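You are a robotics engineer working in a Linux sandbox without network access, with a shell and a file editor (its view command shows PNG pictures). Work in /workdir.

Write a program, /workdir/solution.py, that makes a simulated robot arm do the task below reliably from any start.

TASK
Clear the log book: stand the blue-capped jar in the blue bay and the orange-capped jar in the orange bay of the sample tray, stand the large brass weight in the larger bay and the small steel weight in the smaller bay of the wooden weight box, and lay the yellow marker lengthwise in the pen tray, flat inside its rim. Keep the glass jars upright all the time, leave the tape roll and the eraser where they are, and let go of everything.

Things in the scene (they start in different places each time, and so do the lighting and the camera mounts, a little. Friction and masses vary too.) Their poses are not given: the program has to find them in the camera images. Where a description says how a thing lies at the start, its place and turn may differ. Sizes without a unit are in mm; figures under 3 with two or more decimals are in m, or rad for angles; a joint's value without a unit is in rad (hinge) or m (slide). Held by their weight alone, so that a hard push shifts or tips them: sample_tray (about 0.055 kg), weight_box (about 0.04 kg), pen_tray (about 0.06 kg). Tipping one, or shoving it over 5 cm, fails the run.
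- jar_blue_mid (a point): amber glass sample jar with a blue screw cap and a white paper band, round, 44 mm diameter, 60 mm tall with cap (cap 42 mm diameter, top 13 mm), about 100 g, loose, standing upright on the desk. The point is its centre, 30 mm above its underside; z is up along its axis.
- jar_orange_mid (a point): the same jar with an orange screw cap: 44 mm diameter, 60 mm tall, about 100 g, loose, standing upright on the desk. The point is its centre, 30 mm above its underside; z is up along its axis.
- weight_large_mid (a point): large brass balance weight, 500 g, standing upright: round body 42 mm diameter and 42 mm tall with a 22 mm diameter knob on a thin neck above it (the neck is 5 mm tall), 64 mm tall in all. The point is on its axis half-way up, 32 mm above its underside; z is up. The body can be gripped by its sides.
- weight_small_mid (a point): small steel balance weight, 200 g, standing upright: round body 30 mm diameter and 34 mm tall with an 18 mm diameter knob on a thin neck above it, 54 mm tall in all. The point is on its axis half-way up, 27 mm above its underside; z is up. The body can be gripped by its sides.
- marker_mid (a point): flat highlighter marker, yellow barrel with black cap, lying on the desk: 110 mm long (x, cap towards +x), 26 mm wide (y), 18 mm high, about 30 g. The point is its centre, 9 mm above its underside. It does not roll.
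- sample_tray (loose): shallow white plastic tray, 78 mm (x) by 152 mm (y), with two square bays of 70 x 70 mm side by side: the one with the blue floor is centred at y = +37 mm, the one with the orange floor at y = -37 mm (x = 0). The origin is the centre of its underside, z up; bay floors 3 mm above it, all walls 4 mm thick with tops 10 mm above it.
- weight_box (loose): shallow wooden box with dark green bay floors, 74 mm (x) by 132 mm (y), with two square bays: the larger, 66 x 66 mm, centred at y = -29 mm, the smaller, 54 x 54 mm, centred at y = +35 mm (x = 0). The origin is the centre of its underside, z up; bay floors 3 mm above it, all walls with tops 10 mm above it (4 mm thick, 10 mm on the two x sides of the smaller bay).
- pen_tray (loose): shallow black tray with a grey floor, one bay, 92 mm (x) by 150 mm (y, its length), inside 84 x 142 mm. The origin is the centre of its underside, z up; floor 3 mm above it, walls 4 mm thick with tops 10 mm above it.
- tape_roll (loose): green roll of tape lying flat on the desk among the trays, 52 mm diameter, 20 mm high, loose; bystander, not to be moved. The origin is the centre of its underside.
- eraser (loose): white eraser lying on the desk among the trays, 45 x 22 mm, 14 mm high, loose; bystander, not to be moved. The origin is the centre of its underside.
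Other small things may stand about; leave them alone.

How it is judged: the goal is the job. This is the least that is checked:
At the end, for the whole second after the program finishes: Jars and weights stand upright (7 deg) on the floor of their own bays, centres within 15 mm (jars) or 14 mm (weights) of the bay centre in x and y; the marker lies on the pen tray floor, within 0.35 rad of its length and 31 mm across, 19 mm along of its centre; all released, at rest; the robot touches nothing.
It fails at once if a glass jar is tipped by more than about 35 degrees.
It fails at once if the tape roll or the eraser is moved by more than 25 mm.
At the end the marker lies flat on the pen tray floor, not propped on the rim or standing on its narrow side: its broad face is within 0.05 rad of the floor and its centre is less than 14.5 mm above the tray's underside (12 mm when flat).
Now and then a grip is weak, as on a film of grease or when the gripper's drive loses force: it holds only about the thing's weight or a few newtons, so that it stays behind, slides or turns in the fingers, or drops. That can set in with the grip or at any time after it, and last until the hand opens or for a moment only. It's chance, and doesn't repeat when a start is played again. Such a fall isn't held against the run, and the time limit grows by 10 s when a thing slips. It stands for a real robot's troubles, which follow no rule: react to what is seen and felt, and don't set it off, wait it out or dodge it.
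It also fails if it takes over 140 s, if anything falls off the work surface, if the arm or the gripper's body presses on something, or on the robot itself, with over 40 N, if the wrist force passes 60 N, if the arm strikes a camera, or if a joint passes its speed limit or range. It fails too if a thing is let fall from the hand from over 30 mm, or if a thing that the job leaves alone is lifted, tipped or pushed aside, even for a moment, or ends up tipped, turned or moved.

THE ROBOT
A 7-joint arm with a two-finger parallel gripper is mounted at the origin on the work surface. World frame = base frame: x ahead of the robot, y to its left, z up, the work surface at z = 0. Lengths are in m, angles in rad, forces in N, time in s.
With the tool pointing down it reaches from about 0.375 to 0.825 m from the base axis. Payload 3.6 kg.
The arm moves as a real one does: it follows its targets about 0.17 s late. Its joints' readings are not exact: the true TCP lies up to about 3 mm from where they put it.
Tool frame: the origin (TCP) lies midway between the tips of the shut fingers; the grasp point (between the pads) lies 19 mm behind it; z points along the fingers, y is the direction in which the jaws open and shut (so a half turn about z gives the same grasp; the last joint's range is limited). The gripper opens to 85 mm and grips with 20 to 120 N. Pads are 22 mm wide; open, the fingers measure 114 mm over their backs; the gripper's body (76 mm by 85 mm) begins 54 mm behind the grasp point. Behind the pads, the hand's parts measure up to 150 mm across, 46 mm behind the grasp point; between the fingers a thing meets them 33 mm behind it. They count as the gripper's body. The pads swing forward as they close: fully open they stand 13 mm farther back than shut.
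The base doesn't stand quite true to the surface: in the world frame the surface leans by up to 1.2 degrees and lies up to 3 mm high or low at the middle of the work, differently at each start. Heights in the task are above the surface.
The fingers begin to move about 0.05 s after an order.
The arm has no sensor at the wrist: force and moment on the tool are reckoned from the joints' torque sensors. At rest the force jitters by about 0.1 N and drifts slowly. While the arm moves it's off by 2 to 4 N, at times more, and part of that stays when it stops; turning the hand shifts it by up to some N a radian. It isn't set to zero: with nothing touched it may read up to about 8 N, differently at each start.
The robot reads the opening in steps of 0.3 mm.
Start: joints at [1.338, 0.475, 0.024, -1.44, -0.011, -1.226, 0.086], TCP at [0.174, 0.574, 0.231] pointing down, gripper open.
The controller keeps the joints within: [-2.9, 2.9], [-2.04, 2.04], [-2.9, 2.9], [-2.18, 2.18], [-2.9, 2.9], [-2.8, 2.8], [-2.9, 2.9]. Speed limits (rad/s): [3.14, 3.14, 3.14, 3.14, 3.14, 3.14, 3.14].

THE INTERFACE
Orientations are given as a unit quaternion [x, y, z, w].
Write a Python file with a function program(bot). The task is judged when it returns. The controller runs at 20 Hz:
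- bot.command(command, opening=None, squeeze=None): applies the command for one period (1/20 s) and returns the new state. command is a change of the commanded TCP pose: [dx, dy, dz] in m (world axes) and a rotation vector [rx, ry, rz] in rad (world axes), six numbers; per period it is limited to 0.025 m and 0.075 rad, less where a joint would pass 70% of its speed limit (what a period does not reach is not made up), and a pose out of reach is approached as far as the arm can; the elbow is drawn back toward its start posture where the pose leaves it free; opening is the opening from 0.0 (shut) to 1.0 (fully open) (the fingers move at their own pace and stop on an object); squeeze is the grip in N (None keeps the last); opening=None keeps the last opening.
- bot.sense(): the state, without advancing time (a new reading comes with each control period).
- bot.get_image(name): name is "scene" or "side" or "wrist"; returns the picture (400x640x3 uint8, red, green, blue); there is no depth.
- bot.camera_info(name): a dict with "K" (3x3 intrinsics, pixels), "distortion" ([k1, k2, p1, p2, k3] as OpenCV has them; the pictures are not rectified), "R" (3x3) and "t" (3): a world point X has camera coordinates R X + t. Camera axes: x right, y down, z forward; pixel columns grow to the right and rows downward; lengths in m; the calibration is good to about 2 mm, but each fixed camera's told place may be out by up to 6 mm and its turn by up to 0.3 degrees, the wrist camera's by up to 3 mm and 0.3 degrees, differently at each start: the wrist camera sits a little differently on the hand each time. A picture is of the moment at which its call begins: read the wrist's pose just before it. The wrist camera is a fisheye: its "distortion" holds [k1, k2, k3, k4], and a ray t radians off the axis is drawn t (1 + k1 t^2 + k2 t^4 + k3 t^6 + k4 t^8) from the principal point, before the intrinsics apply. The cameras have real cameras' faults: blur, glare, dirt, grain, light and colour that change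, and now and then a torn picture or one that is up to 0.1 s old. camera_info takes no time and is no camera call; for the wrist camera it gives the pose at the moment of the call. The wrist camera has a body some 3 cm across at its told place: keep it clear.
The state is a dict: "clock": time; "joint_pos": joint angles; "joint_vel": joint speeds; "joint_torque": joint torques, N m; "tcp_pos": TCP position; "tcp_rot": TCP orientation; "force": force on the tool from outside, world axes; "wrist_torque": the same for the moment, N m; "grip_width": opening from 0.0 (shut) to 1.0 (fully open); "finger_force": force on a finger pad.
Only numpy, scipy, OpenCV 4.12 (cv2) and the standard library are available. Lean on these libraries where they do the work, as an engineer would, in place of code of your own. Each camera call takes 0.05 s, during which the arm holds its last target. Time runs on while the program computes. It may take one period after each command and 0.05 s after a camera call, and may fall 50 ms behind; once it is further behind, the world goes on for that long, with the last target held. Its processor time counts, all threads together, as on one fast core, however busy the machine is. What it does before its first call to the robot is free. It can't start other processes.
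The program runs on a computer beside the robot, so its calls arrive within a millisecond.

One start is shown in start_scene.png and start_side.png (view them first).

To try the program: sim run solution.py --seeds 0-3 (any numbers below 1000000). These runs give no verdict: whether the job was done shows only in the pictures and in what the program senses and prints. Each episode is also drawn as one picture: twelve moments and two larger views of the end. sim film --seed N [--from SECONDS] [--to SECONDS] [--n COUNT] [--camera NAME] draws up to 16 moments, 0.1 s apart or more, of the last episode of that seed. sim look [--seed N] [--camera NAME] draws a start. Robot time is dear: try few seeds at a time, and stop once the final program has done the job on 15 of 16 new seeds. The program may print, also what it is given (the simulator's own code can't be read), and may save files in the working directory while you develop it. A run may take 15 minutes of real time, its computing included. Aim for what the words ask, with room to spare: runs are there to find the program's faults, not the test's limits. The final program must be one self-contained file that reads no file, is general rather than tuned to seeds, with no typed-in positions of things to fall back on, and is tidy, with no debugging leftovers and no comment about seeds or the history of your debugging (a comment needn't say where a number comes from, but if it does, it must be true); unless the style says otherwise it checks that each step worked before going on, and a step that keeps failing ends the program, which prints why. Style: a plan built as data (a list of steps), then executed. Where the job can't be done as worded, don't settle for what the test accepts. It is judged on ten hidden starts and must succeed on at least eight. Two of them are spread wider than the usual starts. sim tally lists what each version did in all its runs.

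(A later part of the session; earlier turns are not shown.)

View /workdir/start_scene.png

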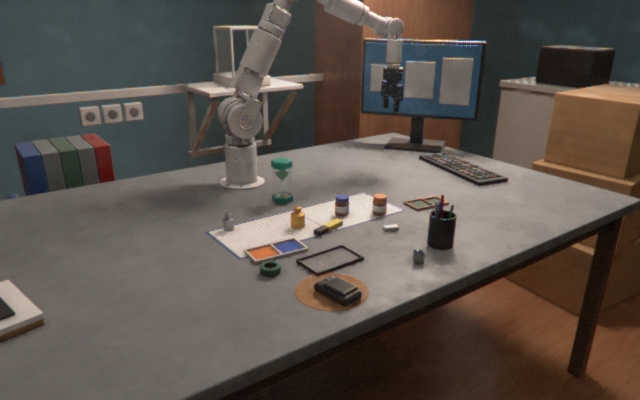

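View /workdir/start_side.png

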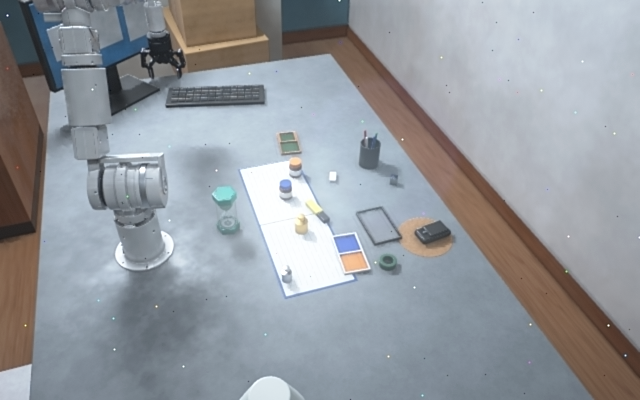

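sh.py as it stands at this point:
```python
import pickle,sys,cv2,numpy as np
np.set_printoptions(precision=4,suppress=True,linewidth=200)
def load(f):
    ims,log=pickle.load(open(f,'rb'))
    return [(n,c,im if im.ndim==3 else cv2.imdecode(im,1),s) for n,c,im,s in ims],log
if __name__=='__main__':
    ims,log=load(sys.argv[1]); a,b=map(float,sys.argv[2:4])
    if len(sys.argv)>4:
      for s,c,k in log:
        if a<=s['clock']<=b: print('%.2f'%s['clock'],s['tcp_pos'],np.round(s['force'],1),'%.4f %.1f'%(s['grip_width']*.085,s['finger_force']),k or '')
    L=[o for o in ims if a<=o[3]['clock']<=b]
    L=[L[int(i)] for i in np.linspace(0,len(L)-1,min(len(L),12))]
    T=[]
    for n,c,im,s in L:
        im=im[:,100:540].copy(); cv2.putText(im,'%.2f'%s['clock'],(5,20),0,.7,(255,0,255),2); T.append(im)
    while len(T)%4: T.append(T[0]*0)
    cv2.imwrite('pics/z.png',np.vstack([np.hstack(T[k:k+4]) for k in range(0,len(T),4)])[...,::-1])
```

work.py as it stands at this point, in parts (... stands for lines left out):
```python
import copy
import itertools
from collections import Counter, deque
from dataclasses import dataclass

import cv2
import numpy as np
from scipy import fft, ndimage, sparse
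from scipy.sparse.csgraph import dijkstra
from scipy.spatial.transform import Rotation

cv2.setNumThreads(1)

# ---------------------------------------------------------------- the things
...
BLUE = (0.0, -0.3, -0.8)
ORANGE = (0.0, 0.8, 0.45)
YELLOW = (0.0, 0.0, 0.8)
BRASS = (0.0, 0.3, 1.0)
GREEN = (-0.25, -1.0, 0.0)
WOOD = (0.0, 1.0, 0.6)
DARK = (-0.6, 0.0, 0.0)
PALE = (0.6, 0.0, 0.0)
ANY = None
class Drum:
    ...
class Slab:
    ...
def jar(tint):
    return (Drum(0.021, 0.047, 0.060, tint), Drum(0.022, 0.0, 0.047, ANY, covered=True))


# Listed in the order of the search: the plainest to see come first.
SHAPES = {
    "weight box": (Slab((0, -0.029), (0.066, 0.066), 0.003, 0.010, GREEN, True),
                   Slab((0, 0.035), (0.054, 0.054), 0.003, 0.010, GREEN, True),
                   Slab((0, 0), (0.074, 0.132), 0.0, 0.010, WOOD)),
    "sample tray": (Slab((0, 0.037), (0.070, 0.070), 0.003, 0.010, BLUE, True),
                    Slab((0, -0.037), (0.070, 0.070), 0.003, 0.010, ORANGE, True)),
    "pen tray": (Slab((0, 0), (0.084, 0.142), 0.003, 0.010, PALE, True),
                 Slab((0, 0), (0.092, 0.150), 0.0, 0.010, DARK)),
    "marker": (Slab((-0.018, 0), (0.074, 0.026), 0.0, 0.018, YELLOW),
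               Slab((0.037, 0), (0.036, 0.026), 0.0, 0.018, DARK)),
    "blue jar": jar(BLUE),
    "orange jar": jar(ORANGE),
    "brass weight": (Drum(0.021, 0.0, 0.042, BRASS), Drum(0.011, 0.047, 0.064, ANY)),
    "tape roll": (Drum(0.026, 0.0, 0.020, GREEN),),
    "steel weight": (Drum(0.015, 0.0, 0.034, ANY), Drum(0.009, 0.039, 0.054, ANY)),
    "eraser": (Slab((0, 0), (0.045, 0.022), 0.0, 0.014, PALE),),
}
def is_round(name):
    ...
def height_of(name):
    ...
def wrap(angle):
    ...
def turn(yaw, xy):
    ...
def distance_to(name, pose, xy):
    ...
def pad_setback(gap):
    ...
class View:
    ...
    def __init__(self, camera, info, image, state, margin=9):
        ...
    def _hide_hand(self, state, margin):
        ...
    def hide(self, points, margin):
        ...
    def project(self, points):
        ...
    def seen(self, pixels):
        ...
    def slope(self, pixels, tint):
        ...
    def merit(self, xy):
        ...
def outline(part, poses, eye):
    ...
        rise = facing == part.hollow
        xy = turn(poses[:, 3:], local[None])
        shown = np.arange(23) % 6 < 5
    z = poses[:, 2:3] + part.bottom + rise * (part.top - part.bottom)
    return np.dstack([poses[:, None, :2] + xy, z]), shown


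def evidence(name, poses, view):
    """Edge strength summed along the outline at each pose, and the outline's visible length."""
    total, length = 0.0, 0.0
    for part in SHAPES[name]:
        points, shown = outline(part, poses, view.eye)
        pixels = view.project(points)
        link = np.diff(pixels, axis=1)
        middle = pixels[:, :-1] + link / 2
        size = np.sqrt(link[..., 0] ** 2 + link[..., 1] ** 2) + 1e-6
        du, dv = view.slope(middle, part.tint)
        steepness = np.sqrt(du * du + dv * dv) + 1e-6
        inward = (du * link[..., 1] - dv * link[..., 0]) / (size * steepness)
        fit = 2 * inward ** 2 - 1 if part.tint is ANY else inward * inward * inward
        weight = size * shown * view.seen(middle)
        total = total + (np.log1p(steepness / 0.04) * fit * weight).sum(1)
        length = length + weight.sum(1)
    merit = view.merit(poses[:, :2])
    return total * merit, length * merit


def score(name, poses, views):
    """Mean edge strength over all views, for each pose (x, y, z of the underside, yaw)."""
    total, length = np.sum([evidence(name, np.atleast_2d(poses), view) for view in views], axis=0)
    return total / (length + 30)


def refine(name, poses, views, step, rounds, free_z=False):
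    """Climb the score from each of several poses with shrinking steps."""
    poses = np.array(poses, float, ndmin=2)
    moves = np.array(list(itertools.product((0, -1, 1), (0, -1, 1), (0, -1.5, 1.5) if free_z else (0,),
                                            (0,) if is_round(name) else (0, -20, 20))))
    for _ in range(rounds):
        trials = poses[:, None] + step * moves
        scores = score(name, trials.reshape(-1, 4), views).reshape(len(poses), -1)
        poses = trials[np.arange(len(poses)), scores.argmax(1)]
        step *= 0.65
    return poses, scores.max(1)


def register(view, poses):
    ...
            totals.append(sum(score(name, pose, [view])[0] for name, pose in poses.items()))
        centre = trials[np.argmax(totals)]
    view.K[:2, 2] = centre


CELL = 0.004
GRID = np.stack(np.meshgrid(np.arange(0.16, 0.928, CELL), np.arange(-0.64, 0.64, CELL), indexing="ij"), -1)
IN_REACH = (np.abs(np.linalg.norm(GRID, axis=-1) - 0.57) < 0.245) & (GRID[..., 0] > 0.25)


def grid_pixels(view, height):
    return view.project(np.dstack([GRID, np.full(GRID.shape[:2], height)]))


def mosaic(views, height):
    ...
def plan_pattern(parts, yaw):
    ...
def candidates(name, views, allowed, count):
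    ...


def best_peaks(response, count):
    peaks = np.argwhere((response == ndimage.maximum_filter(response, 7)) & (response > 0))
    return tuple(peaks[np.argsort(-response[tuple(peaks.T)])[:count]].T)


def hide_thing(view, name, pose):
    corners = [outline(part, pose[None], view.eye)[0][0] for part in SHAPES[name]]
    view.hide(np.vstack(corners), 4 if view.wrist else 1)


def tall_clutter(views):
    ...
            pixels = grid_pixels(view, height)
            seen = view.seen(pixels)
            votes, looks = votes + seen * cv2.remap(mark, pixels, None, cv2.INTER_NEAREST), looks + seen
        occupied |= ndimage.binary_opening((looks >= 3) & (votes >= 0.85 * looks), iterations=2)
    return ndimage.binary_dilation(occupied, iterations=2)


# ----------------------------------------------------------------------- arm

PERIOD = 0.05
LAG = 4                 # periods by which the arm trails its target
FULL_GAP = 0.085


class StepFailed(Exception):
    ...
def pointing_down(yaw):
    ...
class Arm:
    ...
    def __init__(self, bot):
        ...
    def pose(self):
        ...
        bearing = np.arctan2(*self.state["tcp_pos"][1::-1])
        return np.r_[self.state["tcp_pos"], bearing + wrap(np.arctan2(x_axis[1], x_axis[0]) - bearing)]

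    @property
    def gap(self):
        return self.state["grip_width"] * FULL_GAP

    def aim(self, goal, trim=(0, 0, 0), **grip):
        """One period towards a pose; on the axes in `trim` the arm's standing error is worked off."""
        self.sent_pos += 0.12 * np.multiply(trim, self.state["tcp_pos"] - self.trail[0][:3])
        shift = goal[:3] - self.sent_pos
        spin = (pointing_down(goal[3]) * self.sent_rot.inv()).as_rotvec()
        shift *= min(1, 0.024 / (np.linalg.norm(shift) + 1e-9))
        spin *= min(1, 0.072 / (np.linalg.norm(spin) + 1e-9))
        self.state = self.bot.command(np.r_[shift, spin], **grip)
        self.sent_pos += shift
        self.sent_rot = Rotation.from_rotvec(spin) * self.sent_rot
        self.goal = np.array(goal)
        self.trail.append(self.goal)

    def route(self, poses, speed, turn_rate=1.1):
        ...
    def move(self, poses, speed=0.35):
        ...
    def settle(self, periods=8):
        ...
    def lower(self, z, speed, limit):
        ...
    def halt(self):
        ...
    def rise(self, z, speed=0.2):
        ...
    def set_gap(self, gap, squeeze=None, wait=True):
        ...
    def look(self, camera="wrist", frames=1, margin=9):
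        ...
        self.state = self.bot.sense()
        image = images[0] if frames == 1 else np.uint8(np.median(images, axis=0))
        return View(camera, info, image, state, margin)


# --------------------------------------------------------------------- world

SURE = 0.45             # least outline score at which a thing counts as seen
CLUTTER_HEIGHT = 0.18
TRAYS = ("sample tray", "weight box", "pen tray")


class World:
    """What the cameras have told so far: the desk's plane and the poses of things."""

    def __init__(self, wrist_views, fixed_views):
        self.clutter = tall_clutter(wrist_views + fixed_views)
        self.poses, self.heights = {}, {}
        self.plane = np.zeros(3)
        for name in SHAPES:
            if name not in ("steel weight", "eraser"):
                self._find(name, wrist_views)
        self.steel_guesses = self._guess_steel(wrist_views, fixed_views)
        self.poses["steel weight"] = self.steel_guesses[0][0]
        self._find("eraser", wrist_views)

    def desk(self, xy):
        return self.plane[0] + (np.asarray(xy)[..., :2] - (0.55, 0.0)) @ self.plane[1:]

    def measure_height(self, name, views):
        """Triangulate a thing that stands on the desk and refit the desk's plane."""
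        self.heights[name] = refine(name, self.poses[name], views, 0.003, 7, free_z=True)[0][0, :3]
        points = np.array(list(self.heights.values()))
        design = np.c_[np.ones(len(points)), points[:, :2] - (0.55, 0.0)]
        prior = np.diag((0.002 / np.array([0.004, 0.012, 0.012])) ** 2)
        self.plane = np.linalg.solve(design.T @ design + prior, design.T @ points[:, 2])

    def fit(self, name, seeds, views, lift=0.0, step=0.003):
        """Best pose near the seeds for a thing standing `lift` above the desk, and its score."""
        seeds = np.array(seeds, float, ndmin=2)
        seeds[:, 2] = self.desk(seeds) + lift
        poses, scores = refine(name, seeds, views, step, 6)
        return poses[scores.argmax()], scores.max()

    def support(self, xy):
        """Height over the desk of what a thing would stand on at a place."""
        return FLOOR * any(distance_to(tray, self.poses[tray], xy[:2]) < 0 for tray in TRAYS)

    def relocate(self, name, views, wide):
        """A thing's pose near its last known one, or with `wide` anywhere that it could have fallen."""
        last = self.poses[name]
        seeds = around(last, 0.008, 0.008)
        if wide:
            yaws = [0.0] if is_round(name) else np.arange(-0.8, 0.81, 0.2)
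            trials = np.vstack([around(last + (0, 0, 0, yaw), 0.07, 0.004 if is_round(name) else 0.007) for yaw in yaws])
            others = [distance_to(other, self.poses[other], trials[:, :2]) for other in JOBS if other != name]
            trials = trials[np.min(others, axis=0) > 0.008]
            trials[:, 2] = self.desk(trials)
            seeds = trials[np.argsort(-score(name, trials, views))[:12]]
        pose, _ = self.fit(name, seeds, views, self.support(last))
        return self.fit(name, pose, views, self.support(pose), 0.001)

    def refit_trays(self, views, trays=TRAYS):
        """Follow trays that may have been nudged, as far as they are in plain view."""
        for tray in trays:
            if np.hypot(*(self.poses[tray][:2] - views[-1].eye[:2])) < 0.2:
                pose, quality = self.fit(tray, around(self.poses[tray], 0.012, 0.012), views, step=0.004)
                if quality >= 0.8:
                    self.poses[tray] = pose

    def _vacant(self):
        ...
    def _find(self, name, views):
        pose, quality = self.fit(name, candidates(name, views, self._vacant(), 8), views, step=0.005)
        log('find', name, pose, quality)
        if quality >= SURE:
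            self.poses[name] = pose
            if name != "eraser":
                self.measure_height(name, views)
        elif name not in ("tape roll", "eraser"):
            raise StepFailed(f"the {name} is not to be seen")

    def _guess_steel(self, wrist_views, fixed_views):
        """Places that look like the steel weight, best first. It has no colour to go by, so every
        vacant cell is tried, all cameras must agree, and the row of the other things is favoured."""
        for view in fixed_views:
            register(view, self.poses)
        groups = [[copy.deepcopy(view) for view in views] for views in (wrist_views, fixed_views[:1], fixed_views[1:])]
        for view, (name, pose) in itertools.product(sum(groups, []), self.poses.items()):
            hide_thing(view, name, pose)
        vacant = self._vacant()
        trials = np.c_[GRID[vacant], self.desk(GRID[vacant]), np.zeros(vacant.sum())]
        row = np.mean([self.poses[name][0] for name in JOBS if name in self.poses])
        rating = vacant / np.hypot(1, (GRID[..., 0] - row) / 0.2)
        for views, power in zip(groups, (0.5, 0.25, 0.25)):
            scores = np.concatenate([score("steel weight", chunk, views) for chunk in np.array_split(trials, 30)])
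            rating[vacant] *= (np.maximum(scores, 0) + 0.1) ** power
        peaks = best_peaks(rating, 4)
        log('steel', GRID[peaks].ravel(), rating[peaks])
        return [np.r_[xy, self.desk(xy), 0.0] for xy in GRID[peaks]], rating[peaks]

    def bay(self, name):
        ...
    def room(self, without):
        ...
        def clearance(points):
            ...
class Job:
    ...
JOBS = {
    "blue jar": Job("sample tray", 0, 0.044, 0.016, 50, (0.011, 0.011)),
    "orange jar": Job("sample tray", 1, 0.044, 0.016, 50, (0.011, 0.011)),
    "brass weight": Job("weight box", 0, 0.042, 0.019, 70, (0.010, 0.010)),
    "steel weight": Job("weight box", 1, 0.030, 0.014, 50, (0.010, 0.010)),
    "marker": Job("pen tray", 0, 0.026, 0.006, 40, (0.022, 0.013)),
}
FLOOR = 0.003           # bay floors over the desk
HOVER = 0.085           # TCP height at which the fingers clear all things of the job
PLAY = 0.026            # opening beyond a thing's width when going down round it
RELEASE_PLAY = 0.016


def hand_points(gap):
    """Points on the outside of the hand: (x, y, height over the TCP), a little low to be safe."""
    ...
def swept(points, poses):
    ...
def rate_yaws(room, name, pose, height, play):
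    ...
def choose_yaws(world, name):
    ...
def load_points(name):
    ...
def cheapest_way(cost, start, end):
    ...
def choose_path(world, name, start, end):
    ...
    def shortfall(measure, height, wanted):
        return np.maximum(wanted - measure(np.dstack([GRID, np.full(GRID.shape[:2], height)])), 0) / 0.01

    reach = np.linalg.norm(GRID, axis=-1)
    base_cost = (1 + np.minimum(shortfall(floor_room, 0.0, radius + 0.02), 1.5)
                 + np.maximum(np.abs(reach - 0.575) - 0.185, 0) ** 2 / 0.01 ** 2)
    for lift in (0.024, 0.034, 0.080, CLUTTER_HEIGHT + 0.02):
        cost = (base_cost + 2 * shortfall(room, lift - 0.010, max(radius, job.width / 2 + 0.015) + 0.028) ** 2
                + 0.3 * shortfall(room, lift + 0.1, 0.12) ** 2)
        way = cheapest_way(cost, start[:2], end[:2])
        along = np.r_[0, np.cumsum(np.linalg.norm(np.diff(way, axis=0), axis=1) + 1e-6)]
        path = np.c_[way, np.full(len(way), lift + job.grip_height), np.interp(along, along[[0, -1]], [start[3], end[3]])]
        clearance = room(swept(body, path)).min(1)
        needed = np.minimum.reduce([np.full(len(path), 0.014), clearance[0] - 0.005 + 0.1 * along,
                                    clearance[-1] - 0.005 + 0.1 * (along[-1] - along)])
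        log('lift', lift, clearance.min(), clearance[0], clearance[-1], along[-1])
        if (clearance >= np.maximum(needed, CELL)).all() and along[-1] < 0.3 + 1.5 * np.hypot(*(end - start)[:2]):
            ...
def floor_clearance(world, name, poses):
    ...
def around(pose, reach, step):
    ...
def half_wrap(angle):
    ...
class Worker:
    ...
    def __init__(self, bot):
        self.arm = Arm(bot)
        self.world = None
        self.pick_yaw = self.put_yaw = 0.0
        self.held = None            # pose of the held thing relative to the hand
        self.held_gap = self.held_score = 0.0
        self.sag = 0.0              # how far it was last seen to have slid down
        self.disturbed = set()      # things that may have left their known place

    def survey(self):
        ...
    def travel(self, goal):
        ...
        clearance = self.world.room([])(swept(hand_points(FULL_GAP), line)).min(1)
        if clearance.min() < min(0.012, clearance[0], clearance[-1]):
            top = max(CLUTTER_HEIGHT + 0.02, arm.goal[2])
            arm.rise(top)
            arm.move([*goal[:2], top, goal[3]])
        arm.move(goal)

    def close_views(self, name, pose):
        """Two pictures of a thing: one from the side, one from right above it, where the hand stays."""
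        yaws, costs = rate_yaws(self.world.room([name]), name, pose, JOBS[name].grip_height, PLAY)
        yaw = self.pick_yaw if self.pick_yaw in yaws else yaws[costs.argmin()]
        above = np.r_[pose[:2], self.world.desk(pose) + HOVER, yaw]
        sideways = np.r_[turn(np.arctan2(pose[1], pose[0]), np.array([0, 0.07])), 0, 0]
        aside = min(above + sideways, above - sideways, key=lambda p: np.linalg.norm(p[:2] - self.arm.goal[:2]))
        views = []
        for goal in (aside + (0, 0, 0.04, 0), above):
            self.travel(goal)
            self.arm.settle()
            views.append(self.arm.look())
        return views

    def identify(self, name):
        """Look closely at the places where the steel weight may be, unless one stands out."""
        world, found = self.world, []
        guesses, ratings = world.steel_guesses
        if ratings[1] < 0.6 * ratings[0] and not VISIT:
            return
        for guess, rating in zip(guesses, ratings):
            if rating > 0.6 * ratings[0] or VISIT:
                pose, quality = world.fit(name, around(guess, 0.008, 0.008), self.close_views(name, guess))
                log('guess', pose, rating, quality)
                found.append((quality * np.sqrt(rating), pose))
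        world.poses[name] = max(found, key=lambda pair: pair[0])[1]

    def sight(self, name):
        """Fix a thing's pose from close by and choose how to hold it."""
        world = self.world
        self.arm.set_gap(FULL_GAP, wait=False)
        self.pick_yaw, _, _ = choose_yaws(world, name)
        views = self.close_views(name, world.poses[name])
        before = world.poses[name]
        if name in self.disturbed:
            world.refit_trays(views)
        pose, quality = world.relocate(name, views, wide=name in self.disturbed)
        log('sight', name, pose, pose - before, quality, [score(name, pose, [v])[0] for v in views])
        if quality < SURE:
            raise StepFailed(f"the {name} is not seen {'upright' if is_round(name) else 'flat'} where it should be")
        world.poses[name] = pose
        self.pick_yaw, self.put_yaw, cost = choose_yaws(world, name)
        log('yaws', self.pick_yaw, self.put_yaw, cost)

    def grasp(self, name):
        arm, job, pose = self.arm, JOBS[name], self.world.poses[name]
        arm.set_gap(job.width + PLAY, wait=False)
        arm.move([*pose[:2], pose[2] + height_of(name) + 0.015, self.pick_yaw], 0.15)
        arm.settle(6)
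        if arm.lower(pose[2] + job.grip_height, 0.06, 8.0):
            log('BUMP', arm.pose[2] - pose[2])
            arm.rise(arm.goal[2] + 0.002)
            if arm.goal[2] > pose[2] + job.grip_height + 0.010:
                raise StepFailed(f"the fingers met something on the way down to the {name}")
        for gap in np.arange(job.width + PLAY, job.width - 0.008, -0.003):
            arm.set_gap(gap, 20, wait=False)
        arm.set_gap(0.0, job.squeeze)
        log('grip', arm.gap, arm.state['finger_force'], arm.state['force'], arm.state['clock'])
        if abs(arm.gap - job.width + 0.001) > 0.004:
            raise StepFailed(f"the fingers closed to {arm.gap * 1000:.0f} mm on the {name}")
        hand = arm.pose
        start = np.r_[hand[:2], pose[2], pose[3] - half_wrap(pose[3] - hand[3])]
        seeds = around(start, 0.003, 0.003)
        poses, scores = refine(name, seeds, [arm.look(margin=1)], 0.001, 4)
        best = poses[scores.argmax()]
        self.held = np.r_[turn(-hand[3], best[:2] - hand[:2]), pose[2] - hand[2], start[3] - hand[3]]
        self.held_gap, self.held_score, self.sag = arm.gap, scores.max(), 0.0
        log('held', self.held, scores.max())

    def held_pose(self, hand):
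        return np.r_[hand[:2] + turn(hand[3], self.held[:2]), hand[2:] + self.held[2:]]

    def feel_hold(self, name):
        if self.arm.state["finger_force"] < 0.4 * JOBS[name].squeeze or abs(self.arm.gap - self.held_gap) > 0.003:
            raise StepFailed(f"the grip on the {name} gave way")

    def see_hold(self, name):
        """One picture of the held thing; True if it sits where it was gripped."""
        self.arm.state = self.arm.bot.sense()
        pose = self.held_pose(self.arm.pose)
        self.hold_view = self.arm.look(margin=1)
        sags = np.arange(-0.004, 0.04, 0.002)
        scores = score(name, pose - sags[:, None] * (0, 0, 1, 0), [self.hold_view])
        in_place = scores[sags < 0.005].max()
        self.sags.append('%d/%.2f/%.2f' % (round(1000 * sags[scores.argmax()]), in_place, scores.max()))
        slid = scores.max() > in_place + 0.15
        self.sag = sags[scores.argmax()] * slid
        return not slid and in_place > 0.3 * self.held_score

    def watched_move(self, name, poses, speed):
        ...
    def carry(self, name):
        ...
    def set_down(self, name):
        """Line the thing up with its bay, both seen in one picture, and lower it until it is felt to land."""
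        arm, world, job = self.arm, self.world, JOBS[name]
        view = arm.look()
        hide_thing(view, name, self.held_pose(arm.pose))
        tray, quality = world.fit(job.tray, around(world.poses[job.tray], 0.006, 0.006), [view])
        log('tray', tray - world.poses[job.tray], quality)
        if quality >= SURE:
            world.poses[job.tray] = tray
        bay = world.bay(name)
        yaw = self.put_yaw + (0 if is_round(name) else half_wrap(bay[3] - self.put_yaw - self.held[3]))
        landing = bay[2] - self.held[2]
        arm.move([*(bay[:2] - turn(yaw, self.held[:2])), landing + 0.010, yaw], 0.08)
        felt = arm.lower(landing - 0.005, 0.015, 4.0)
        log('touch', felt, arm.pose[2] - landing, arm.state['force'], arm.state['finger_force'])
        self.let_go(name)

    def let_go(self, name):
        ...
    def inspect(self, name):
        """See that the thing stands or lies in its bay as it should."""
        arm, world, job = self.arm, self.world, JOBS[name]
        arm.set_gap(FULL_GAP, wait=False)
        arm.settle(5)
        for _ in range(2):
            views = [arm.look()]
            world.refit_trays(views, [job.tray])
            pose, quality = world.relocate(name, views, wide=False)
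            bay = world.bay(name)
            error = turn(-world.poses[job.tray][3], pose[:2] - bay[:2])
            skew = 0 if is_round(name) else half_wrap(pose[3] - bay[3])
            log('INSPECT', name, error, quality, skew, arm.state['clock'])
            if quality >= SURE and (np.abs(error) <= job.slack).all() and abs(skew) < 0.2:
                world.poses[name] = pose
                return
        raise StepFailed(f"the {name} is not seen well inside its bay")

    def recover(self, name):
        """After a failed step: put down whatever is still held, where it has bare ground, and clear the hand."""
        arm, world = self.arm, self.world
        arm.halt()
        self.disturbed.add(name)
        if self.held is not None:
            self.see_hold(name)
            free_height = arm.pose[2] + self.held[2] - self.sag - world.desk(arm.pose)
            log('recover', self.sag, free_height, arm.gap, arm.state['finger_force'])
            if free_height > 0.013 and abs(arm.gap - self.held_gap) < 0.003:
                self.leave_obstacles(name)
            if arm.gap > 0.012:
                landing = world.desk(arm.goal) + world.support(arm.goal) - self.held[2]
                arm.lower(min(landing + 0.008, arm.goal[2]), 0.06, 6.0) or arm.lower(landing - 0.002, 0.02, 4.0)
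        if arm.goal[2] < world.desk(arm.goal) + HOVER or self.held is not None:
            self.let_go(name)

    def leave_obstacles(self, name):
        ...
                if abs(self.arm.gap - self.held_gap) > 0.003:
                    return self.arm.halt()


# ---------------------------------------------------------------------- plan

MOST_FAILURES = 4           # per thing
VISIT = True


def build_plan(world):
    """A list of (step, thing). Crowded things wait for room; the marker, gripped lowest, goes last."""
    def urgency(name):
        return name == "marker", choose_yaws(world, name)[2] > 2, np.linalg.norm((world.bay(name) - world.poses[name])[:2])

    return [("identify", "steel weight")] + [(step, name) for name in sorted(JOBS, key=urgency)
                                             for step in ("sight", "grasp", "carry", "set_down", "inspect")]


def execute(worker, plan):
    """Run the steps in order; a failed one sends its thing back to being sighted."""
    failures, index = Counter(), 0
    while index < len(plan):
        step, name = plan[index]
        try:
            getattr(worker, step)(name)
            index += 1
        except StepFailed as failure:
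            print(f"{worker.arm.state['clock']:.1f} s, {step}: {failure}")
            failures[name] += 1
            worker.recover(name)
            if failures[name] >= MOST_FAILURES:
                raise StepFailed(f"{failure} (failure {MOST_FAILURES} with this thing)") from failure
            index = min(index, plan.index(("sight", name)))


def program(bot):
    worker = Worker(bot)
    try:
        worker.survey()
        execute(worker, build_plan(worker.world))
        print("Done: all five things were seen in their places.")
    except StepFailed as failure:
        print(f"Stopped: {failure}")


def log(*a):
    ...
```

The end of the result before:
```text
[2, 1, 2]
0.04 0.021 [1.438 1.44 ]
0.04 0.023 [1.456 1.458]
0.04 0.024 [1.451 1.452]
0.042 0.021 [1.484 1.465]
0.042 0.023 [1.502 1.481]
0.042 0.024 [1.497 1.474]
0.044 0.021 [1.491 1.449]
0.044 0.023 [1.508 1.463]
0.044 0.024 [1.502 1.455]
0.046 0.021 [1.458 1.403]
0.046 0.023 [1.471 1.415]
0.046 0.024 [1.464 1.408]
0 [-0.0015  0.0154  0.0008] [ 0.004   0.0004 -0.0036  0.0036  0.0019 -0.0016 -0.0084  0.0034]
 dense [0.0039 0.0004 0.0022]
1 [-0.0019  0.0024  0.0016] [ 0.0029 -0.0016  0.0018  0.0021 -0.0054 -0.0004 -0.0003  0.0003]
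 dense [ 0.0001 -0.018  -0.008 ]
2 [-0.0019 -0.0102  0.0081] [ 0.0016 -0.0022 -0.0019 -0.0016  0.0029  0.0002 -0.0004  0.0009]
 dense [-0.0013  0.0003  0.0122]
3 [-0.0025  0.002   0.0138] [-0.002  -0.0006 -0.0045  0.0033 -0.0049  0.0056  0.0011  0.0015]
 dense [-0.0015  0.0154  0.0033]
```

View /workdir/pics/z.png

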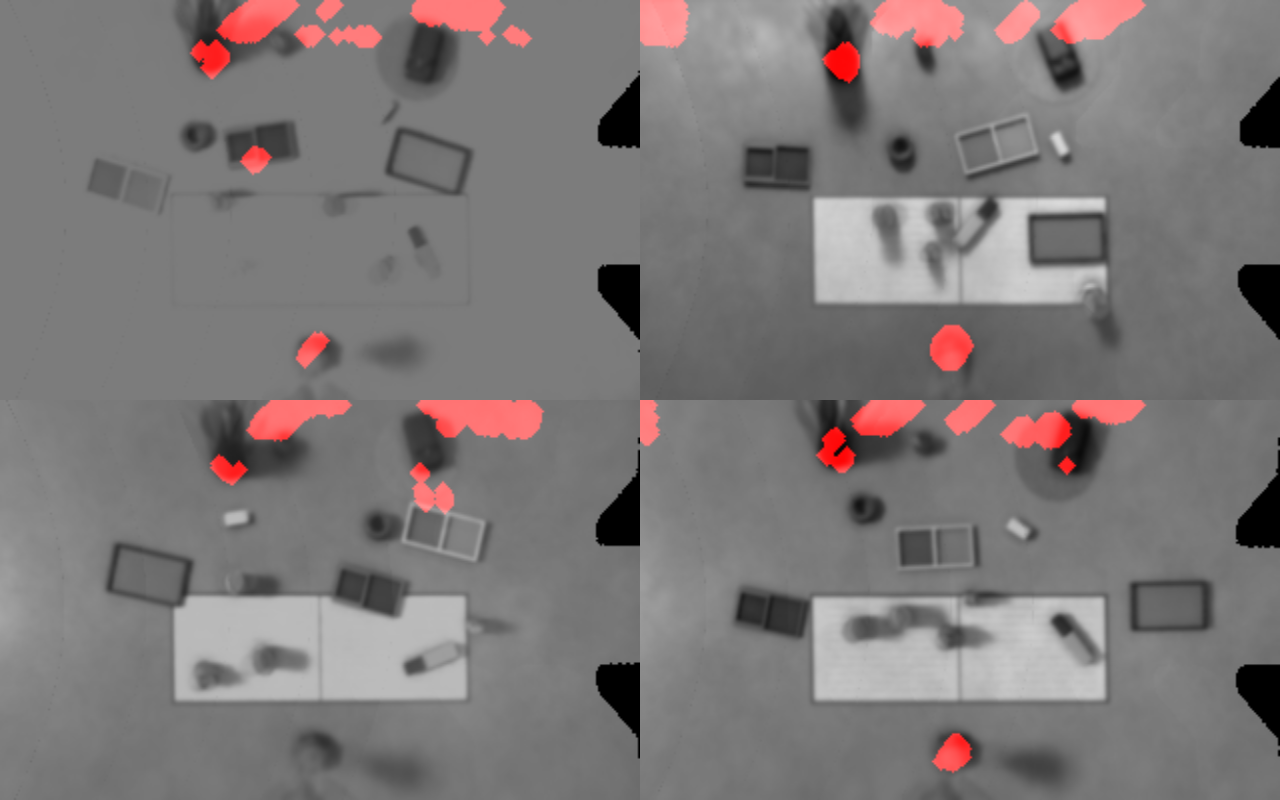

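```bash
cd /workdir; cat > t10.py <<'E'
import work,glob,pickle
from work import *
from sh import load
work.log=lambda *a:0
T=[];M=[]
def tall(wv,fx):
    marks = []
    views=wv+fx
    for view in views:
        light, red, yellow = cv2.split(view.colours)
        desk = cv2.resize(cv2.medianBlur(np.uint8(np.clip(light[::4, ::4] * 100, 0, 255)), 21), light.shape[::-1]) / 100
        m=np.uint8((light < 0.55 * desk) | (-red > 0.1 * light + 0.03)|(np.hypot(red, yellow) > 0.3 * light + 0.05))
        marks.append(cv2.morphologyEx(m,cv2.MORPH_CLOSE,np.ones((5,5),np.uint8)))
    occupied = np.zeros(GRID.shape[:2], bool)
    for height in np.arange(0.075, 0.15, 0.01):
        votes, looks = 0, 0
        for view, mark in zip(views, marks):
            pixels = grid_pixels(view, height)
            seen = view.seen(pixels)
            votes, looks = votes + seen * cv2.remap(mark, pixels, None, cv2.INTER_NEAREST), looks + seen
        occupied |= ndimage.binary_opening((looks >= 4) & (votes >= 0.85 * looks), iterations=2)
    return occupied,marks
for k,f in enumerate(('r_24642_18214','r_24575_18213','r_24402_18217','r_24530_18218')):
    ims,lg=load(f'data/{f}.pkl')
    wv=[View(*o) for o in ims[6:12]]
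    fx=[View(o[0],o[1],np.uint8(np.median([q[2] for q in ims[j:j+3]],0)),o[3]) for j in (0,3) for o in [ims[j]]]
    w=World(wv,fx)
    m=np.uint8(np.clip(mosaic(wv,0)[0][...,0]*128,0,255)); m=cv2.cvtColor(m,cv2.COLOR_GRAY2RGB)
    for v in wv+fx:
        for n,p in w.poses.items(): hide_thing(v,n,p)
    o,marks=tall(wv,fx); m[o,0]=255
    row=[cv2.resize(m[::-1,::-1],(480,300))]
    for j,i in ((2,8),(6,0),(7,3)):
        im=ims[i][2].copy(); im[marks[j]>0,0]=255; row.append(cv2.resize(im,(480,300)))
    T.append(np.hstack(row))
cv2.imwrite('pics/z.png',np.vstack(T)[...,::-1])
E
python3 t10.py
```

View /workdir/pics/z.png

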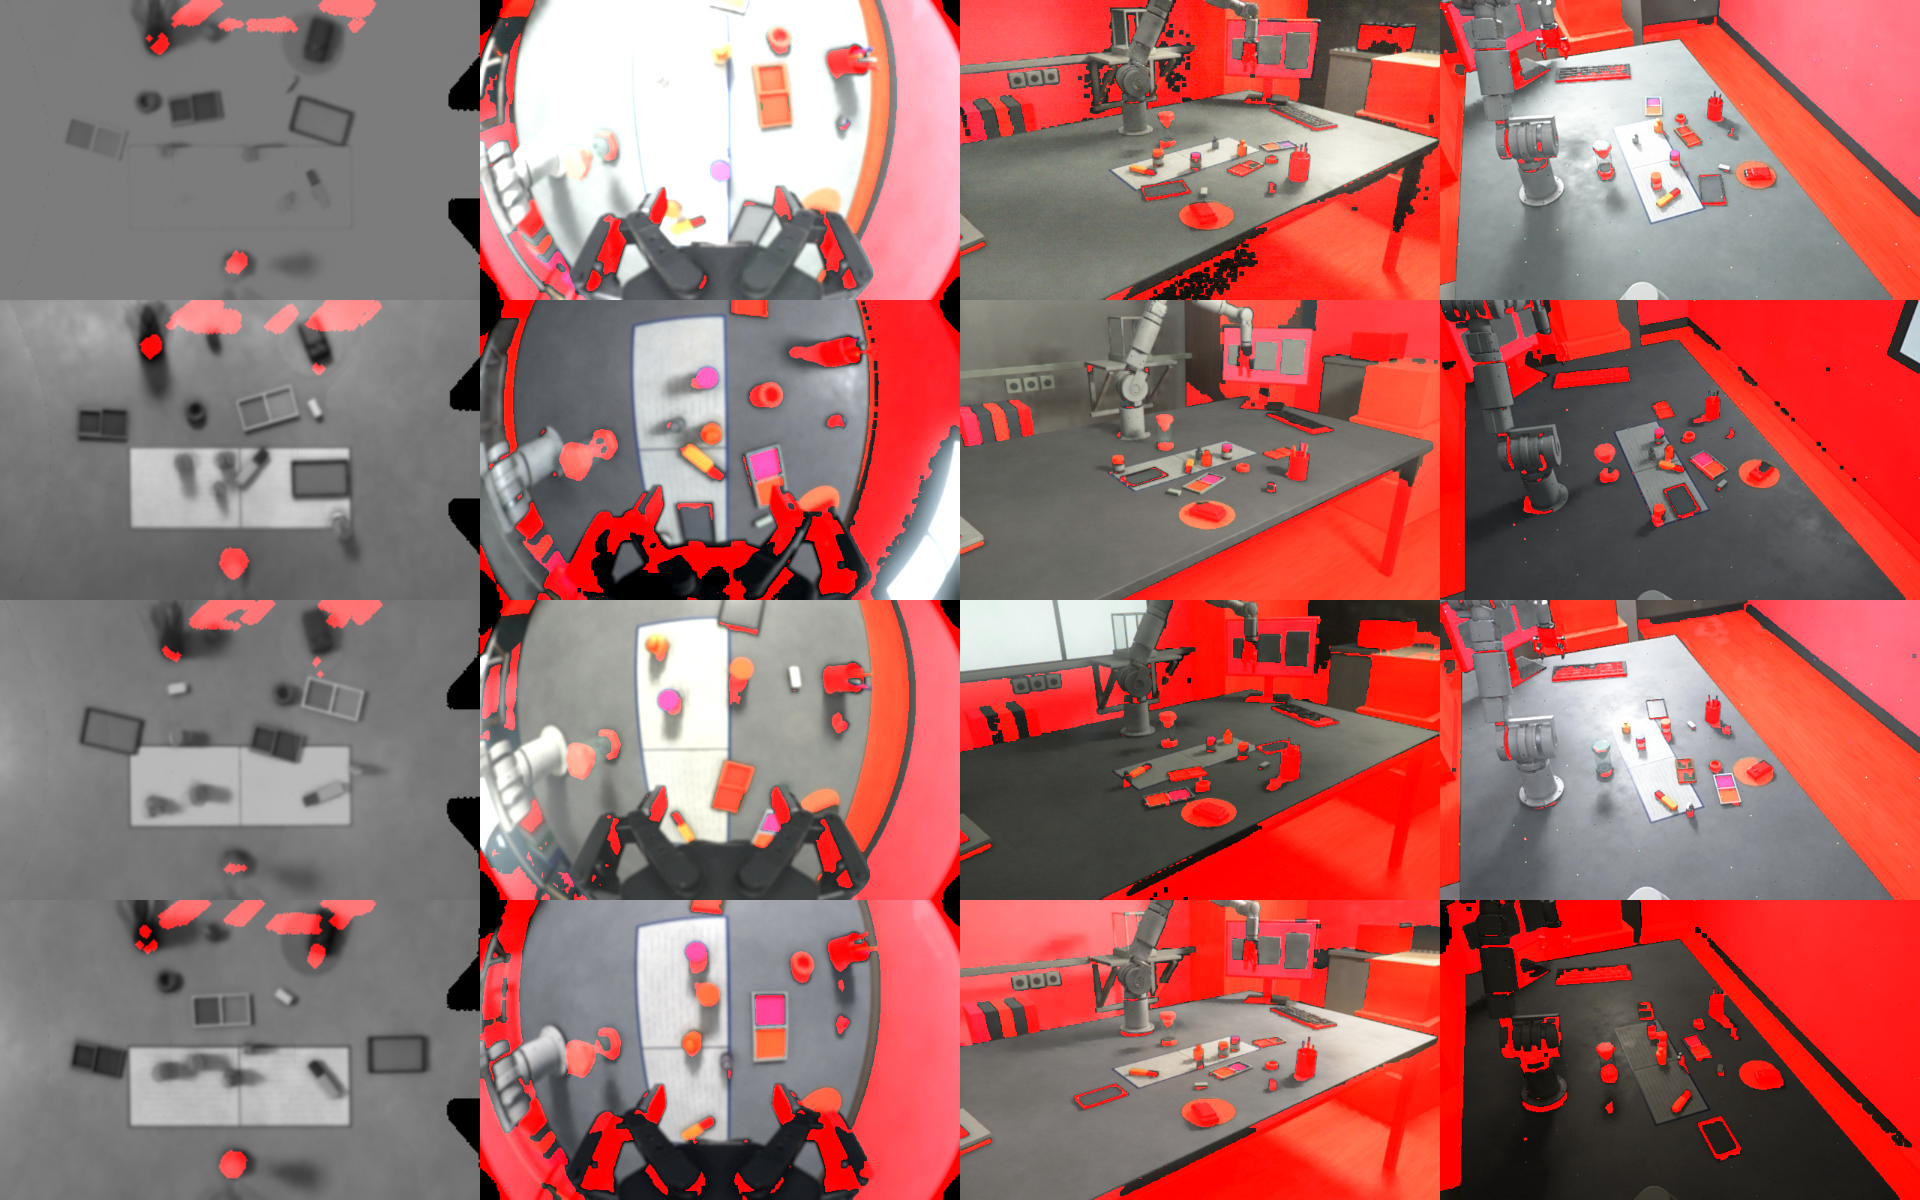

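```bash
cd /workdir; python3 - <<'E'
s=open('work.py').read()
def rep(a,b):
    global s
    assert s.count(a)==1,a
    s=s.replace(a,b)
def between(a,b,new):
    global s
    i=s.index(a); j=s.index(b,i); s=s[:i]+new+s[j:]
rep('''Slab((-0.018, 0), (0.074, 0.026), 0.0, 0.018, YELLOW),
               Slab((0.037, 0), (0.036, 0.026), 0.0, 0.018, DARK)''','''Slab((-0.0215, 0), (0.067, 0.026), 0.0, 0.018, YELLOW),
               Slab((0.033, 0), (0.042, 0.023), 0.001, 0.017, DARK)''')
rep("from scipy import fft, ndimage, sparse","from scipy import fft, ndimage, optimize, sparse")
rep('''def evidence(name, poses, view):
    """Edge strength summed along the outline at each pose, and the outline's visible length."""
    total, length = 0.0, 0.0
    for part in SHAPES[name]:
        points, shown = outline(part, poses, view.eye)
''','''def evidence(name, poses, view, painted_for=None):
    """Edge strength summed along the outline at each pose, and the outline's visible length.
    With `painted_for`, the outline is that of a flat mark which looks like the thing in that other view."""
    total, length = 0.0, 0.0
    eye = (painted_for or view).eye
    for part in SHAPES[name]:
        points, shown = outline(part, poses, eye)
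        if painted_for:
            points = eye + (points - eye) * ((eye[2] - poses[:, 2:3]) / (eye[2] - points[..., 2]))[..., None]
''')
rep('''def refine(name''','''def relief(name, poses, views):
    """By how much a standing thing explains the views better than a flat mark, such as a shadow, does."""
    poses = np.atleast_2d(poses)
    total, length = np.sum([evidence(name, poses, *pair) for pair in itertools.permutations(views, 2)], axis=0)
    return score(name, poses, views) - total / (length + 30)


def refine(name''')
between("def hide_thing","# ----------------------------------------------------------------------- arm",'''def without_things(views, poses, margin=4):
    """Copies of views in which the things at the given poses are not trusted."""
    masked = [copy.copy(view) for view in views]
    for view in masked:
        view.free = view.free.copy()
        for name, pose in poses.items():
            corners = [outline(part, pose[None], view.eye)[0][0] for part in SHAPES[name]]
            view.hide(np.vstack(corners), margin if view.wrist else 1)
    return masked


def desk_slope(views):
    """The slope (along x, along y) of the plane on which flat marks line up from view to view."""
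    places = np.stack(np.meshgrid(np.arange(0.30, 0.86, 0.002), np.arange(-0.5, 0.5, 0.002), indexing="ij"), -1)
    heights = np.linspace(-0.02, 0.02, 17)
    lights = [view.colours[..., 0].copy() for view in views]
    agreement = []
    for height in heights:
        edges = []
        for view, light in zip(views, lights):
            pixels = view.project(np.dstack([places, np.full(places.shape[:2], height)]))
            edge = cv2.Sobel(cv2.GaussianBlur(cv2.remap(light, pixels, None, cv2.INTER_LINEAR), (0, 0), 1.2), -1, 1, 0)
            edges.append(edge / np.sqrt(cv2.blur(edge * edge, (9, 9)) + 0.04 ** 2) * view.seen(pixels))
        match = sum(a * b for skip in (1, 2) for a, b in zip(edges, edges[skip:]))
        agreement.append(cv2.resize(match, None, fx=0.05, fy=0.05, interpolation=cv2.INTER_AREA))
    patches = cv2.resize(places, None, fx=0.05, fy=0.05, interpolation=cv2.INTER_AREA) - MIDDLE
    spline = ndimage.spline_filter(np.array(agreement), mode="nearest")

    def misfit(plane):
        layer = (plane[0] + patches @ plane[1:] - heights[0]) / (heights[1] - heights[0])
        return -ndimage.map_coordinates(spline, [layer, *np.indices(layer.shape)], prefilter=False, mode="nearest").sum()

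    best = optimize.brute(misfit, [(-0.006, 0.006), (-0.021, 0.021), (-0.021, 0.021)], Ns=7, finish=None)
    simplex = best + np.vstack([np.zeros(3), np.diag([0.001, 0.003, 0.003])])
    fitted = optimize.minimize(misfit, best, method="Nelder-Mead", options={"initial_simplex": simplex})
    log('dense', fitted.x)
    return np.clip(fitted.x[1:], -0.022, 0.022)


def tall_clutter(views):
    """Grid cells where, by nearly all views, something dark or green stands higher than the job's things."""
    marks = []
    for view in views:
        light, red, _ = cv2.split(view.colours)
        mark = np.uint8((light < 0.5) | (-red > 0.1 * light + 0.03))
        marks.append(cv2.morphologyEx(mark, cv2.MORPH_CLOSE, np.ones((5, 5), np.uint8)))
    occupied = np.zeros(GRID.shape[:2], bool)
    for height in np.arange(0.075, 0.15, 0.01):
        votes, looks = 0, 0
        for view, mark in zip(views, marks):
            pixels = grid_pixels(view, height)
            seen = view.seen(pixels)
            votes, looks = votes + seen * cv2.remap(mark, pixels, None, cv2.INTER_NEAREST), looks + seen
        occupied |= ndimage.binary_opening((votes >= 4) & (votes >= looks - 1), iterations=3)
    return ndimage.binary_dilation(occupied, iterations=2)


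''')
rep("IN_REACH = ","MIDDLE = np.array([0.55, 0.0])\nIN_REACH = ")
between("SURE = 0.45","    def fit(self",'''SURE = 0.45             # least outline score at which a thing counts as seen
STEEL = "steel weight"  # grey like the desk and the shadows, so it is searched for in its own way
STEEL_SURE = 0.3
CLUTTER_HEIGHT = 0.18   # taken for any tall bystander
FLOOR = 0.003           # bay floors over the desk
TRAYS = ("sample tray", "weight box", "pen tray")


class World:
    """What the cameras have told so far: the desk's plane, tall clutter and the poses of things."""

    def __init__(self, wrist_views, fixed_views):
        self.poses, self.plane = {}, np.zeros(3)
        for name in SHAPES:
            if name not in (STEEL, "eraser"):
                self._find(name, wrist_views)
        self._level(wrist_views)
        for view in fixed_views:
            register(view, self.poses)
        groups = [without_things(views, self.poses) for views in (wrist_views, fixed_views[:1], fixed_views[1:])]
        self.clutter = tall_clutter(sum(groups, []))
        self.steel_guesses = self._guess_steel(groups)
        self.poses[STEEL] = self.steel_guesses[0][1]
        self._find("eraser", wrist_views)

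    def desk(self, xy):
        return self.plane[0] + (np.asarray(xy)[..., :2] - MIDDLE) @ self.plane[1:]

    def _level(self, views):
        """The desk's slope from its markings, and its height from the things that stand on it."""
        self.plane[1:] = desk_slope(without_things(views, self.poses, 7))
        self.poses = {name: self.fit(name, pose, views)[0] for name, pose in self.poses.items()}
        free = [refine(name, pose, views, 0.002, 6, free_z=True)[0][0] for name, pose in self.poses.items()]
        self.plane[0] = np.mean([pose[2] - self.desk(pose) for pose in free])
        self.poses = {name: self.fit(name, pose, views, step=0.001)[0] for name, pose in self.poses.items()}

''')
between("        if quality >= SURE:\n            self.poses[name] = pose","        elif name not in",'''        if quality >= SURE:
            self.poses[name] = pose
''')
between("    def _guess_steel","        vacant = self._vacant()",'''    def _guess_steel(self, groups):
        """(Rating, pose) of places that look like the steel weight, best first. Every vacant cell is
        tried, all three cameras must agree, and the row of the other things is favoured."""
''')
rep('score("steel weight", chunk','score(STEEL, chunk')
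rep("best_peaks(rating, 4)","best_peaks(rating, 8)")
rep("return [np.r_[xy, self.desk(xy), 0.0] for xy in GRID[peaks]], rating[peaks]","""if not len(peaks[0]):
            raise StepFailed(f"the {STEEL} is not to be seen")
        return [(value, np.r_[xy, self.desk(xy), 0.0]) for value, xy in zip(rating[peaks], GRID[peaks])]""")
rep('''FLOOR = 0.003           # bay floors over the desk
HOVER''','HOVER')
between("    def relocate","    def refit_trays",'''    def others(self, name):
        """The poses of all loose things but one."""
        return {other: pose for other, pose in self.poses.items() if other not in (name, *TRAYS)}

    def relocate(self, name, views, reach=0.0):
        """A thing's pose and score at its last known place, or, after a mishap, within `reach` of it."""
        last = self.poses[name]
        seeds = around(last, 0.008, 0.008)
        if reach:
            yaws, step = ([0.0], 0.004) if is_round(name) else (np.arange(-1.0, 1.01, 0.2), 0.007)
            trials = np.vstack([around(last + (0, 0, 0, yaw), reach, step) for yaw in yaws])
            room = np.min([distance_to(other, pose, trials[:, :2]) for other, pose in self.others(name).items()], axis=0)
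            trials = np.vstack([last, trials[room > 0.008]])
            trials[:, 2] = self.desk(trials)
            rating = score(name, trials, views) - 2 * np.linalg.norm(trials[:, :2] - last[:2], axis=1)
            if name == STEEL:
                rating += relief(name, trials, views)
            seeds = trials[np.argsort(-rating)[:6]]
        pose, _ = self.fit(name, seeds, views, self.support(last))
        return self.fit(name, pose, views, self.support(pose), 0.001)

''')
rep("np.maximum(needed, CELL)","needed")
rep("clearance[0] - 0.005 + 0.1 * along,\n                                    clearance[-1] - 0.005","clearance[0] - 0.004 + 0.15 * along,\n                                    clearance[-1] - 0.004")
rep("0.1 * (along[-1] - along)","0.15 * (along[-1] - along)")
rep("self.disturbed = set()      # things that may have left their known place","self.mishaps = Counter()    # failed steps for each thing\n        self.gripped = set()        # things that have been in the fingers")
between("    def close_views","    def grasp",'''    def close_views(self, name, pose):
        """Pictures of a thing from the side (both sides for the steel weight), then from right above."""
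        yaw = choose_yaws(self.world, name)[0]
        above = np.r_[pose[:2], self.world.desk(pose) + HOVER, yaw]
        sideways = np.r_[turn(np.arctan2(pose[1], pose[0]), np.array([0, 0.07])), 0, 0]
        asides = sorted((above + sign * sideways + (0, 0, 0.04, 0) for sign in (1, -1)),
                        key=lambda goal: np.linalg.norm(goal[:2] - self.arm.goal[:2]))
        views = []
        for goal in asides[:2 if name == STEEL else 1] + [above]:
            self.travel(goal)
            self.arm.settle()
            views.append(self.arm.look())
        return views

    def identify(self, name):
        """Tell the steel weight from shadows by close looks at the likeliest places."""
        world, found = self.world, []
        for rating, guess in world.steel_guesses:
            if any(np.hypot(*(guess - pose)[:2]) < 0.025 for _, pose in found):
                continue
            world.poses[name] = guess
            views = without_things(self.close_views(name, guess), world.others(name))
            pose, quality = world.relocate(name, views)
            standing = relief(name, pose, views)[0]
            log('guess', pose, rating, quality, standing)
            found.append((standing * rating * (standing > 0.12 and quality >= STEEL_SURE), pose))
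            if standing > 0.3 or (len(found) >= 3 and any(merit for merit, _ in found)):
                break
        merit, world.poses[name] = max(found, key=lambda pair: pair[0], default=(0, world.poses[name]))
        if not merit:
            raise StepFailed(f"the {name} is at none of the places that looked like it")

    def sight(self, name):
        """Fix a thing's pose from close by and choose how to hold it."""
        world = self.world
        self.arm.set_gap(FULL_GAP, wait=False)
        views = self.close_views(name, world.poses[name])
        before = world.poses[name]
        if self.mishaps[name]:
            world.refit_trays(views)
        pose, quality = world.relocate(name, views, 0.04 * self.mishaps[name])
        log('sight', name, pose, pose - before, quality, [score(name, pose, [v])[0] for v in views], relief(name, pose, views))
        if quality < (STEEL_SURE if name == STEEL else SURE):
            raise StepFailed(f"the {name} is not seen {'upright' if is_round(name) else 'flat'} where it should be")
        world.poses[name] = pose
        self.pick_yaw, self.put_yaw, cost = choose_yaws(world, name)
        log('yaws', self.pick_yaw, self.put_yaw, cost)

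''')
between("        for gap in np.arange(job.width + PLAY","        hand = arm.pose",'''        self.close_on(name)
''')
rep('''    def held_pose(self''','''    def close_on(self, name):
        """Close gently, then squeeze; a grip that is felt to be weak is opened and taken again."""
        arm, job = self.arm, JOBS[name]
        for _ in range(3):
            for gap in np.arange(arm.gap, job.width - 0.008, -0.003):
                arm.set_gap(gap, 20, wait=False)
            arm.set_gap(0.0, job.squeeze)
            log('grip', arm.gap, arm.state['finger_force'], arm.state['force'], arm.state['clock'])
            if abs(arm.gap - job.width + 0.001) > 0.004:
                raise StepFailed(f"the fingers closed to {arm.gap * 1000:.0f} mm on the {name}")
            self.gripped.add(name)
            if self.is_firm(name):
                return
            print(f"{arm.state['clock']:.1f} s: the grip on the {name} is weak")
            arm.set_gap(job.width + PLAY)
        raise StepFailed(f"the grip on the {name} stays weak")

    def is_firm(self, name):
        return self.arm.state["finger_force"] > 0.4 * JOBS[name].squeeze

    def held_pose(self''')
rep('if self.arm.state["finger_force"] < 0.4 * JOBS[name].squeeze or','if not self.is_firm(name) or')
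rep("in_place > 0.3 * self.held_score","in_place > 0.2 * self.held_score")
rep("        self.arm.state = self.arm.bot.sense()\n        pose = self.held_pose(self.arm.pose)\n        self.hold_view = self.arm.look(margin=1)\n","        pose = self.held_pose(self.arm.sensed_pose())\n        view = self.arm.look(margin=1)\n")
rep("[self.hold_view]","[view]")
rep("    def aim(self",'''    def sensed_pose(self):
        self.state = self.bot.sense()
        return self.pose

    def aim(self''')
rep('''        view = arm.look()
        hide_thing(view, name, self.held_pose(arm.pose))
        tray, quality = world.fit(job.tray, around(world.poses[job.tray], 0.006, 0.006), [view])''','''        views = without_things([arm.look()], {name: self.held_pose(arm.pose)})
        tray, quality = world.fit(job.tray, around(world.poses[job.tray], 0.006, 0.006), views)''')
rep("landing - 0.005, 0.015","landing - 0.010, 0.015")
rep("world.relocate(name, views, wide=False)","world.relocate(name, views)")
rep("        self.disturbed.add(name)\n","")
rep("VISIT = True\n","")
rep('[("identify", "steel weight")] + [','[')
rep('''for name in sorted(JOBS, key=urgency)
                                             for step''','''for name in sorted(JOBS, key=urgency)
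            for step''')
rep("failures, index = Counter(), 0","index = 0")
rep("failures[name] += 1","worker.mishaps[name] += 1")
rep("failures[name] >=","worker.mishaps[name] >=")
rep('''            index = min(index, plan.index(("sight", name)))''','''            if name not in worker.gripped and name == STEEL:
                worker.reject_steel_guess()
            index = plan.index(("sight", name))''')
rep('''    def sight(self''','''    def reject_steel_guess(self):
        """Nothing could be gripped where the steel weight was thought to be: try the other places."""
        world = self.world
        world.steel_guesses = [(rating, guess) for rating, guess in world.steel_guesses
                               if np.hypot(*(guess - world.poses[STEEL])[:2]) > 0.025]
        self.identify(STEEL)

    def sight(self''')
rep("        worker.survey()\n","        worker.survey()\n        worker.identify(STEEL)\n")
open('work.py','w').write(s)
E
sed -i 's/^        spot = /        worker.identify(STEEL)\n        spot = /' touch.txt
cat > t10.py <<'E'
import work,glob,pickle,time,sys
from work import *
from sh import load
T=[]
L=work.log; work.log=lambda *a: L(*a) if a[0]!='find' else 0
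for k,f in enumerate(sys.argv[1:]):
    ims,lg=load(f)
    wv=[View(*o) for o in ims[6:12]]
    fx=[View(o[0],o[1],np.uint8(np.median([q[2] for q in ims[j:j+3]],0)),o[3]) for j in (0,3) for o in [ims[j]]]
    t=time.process_time();w=World(wv,fx);log(w.plane,time.process_time()-t)
    m=np.uint8(np.clip(mosaic(wv,0)[0][...,0]*128,0,255)); m=cv2.cvtColor(m,cv2.COLOR_GRAY2RGB)
    m[w.clutter,0]=255
    for n,p in w.poses.items(): m[np.abs(distance_to(n,p,GRID))<.002]=(0,255,0)
    T.append(cv2.resize(m[::-1,::-1],(480,300)))
while len(T)%4: T.append(T[0]*0)
cv2.imwrite('pics/z.png',np.vstack([np.hstack(T[k:k+4]) for k in range(0,len(T),4)])[...,::-1])
E
OPENBLAS_NUM_THREADS=1 python3 t10.py data/r_{24642_18214,24575_18213,24402_18217,24530_18218}.pkl
```

View /workdir/pics/z.png

```text
dense [0.0041 0.0008 0.0026]
steel [ 0.416  0.152  0.532 -0.076  0.536  0.156  0.416  0.128  0.532  0.128  0.536  0.012  0.536  0.28   0.536 -0.14 ] [0.2838 0.2769 0.2445 0.215  0.2126 0.2056 0.1972 0.1927]
[-0.0007  0.0008  0.0026] 4.5333
dense [ 0.0009 -0.0162 -0.0091]
steel [ 0.448  0.056  0.532 -0.016  0.532 -0.108  0.536 -0.28   0.532 -0.124  0.412  0.044  0.536 -0.16   0.484  0.064] [0.6819 0.4609 0.3248 0.3113 0.3089 0.3014 0.3008 0.2951]
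[-0.002  -0.0162 -0.0091] 4.2620
dense [-0.001   0.0021  0.0127]
steel [ 0.496 -0.308  0.432  0.044  0.404  0.184  0.436  0.068  0.536 -0.276  0.564  0.1    0.492 -0.328  0.564  0.12 ] [0.523  0.4419 0.4213 0.3987 0.3616 0.3429 0.3236 0.3141]
[-0.0017  0.0021  0.0127] 4.2437
dense [-0.0012  0.0166  0.0039]
steel [ 0.544 -0.024  0.544 -0.044  0.472 -0.024  0.512 -0.04   0.512  0.072  0.504  0.048  0.512 -0.02   0.532  0.172] [0.5312 0.3998 0.3865 0.3485 0.3459 0.3437 0.3366 0.3356]
[-0.0016  0.0166  0.0039] 4.1638
```

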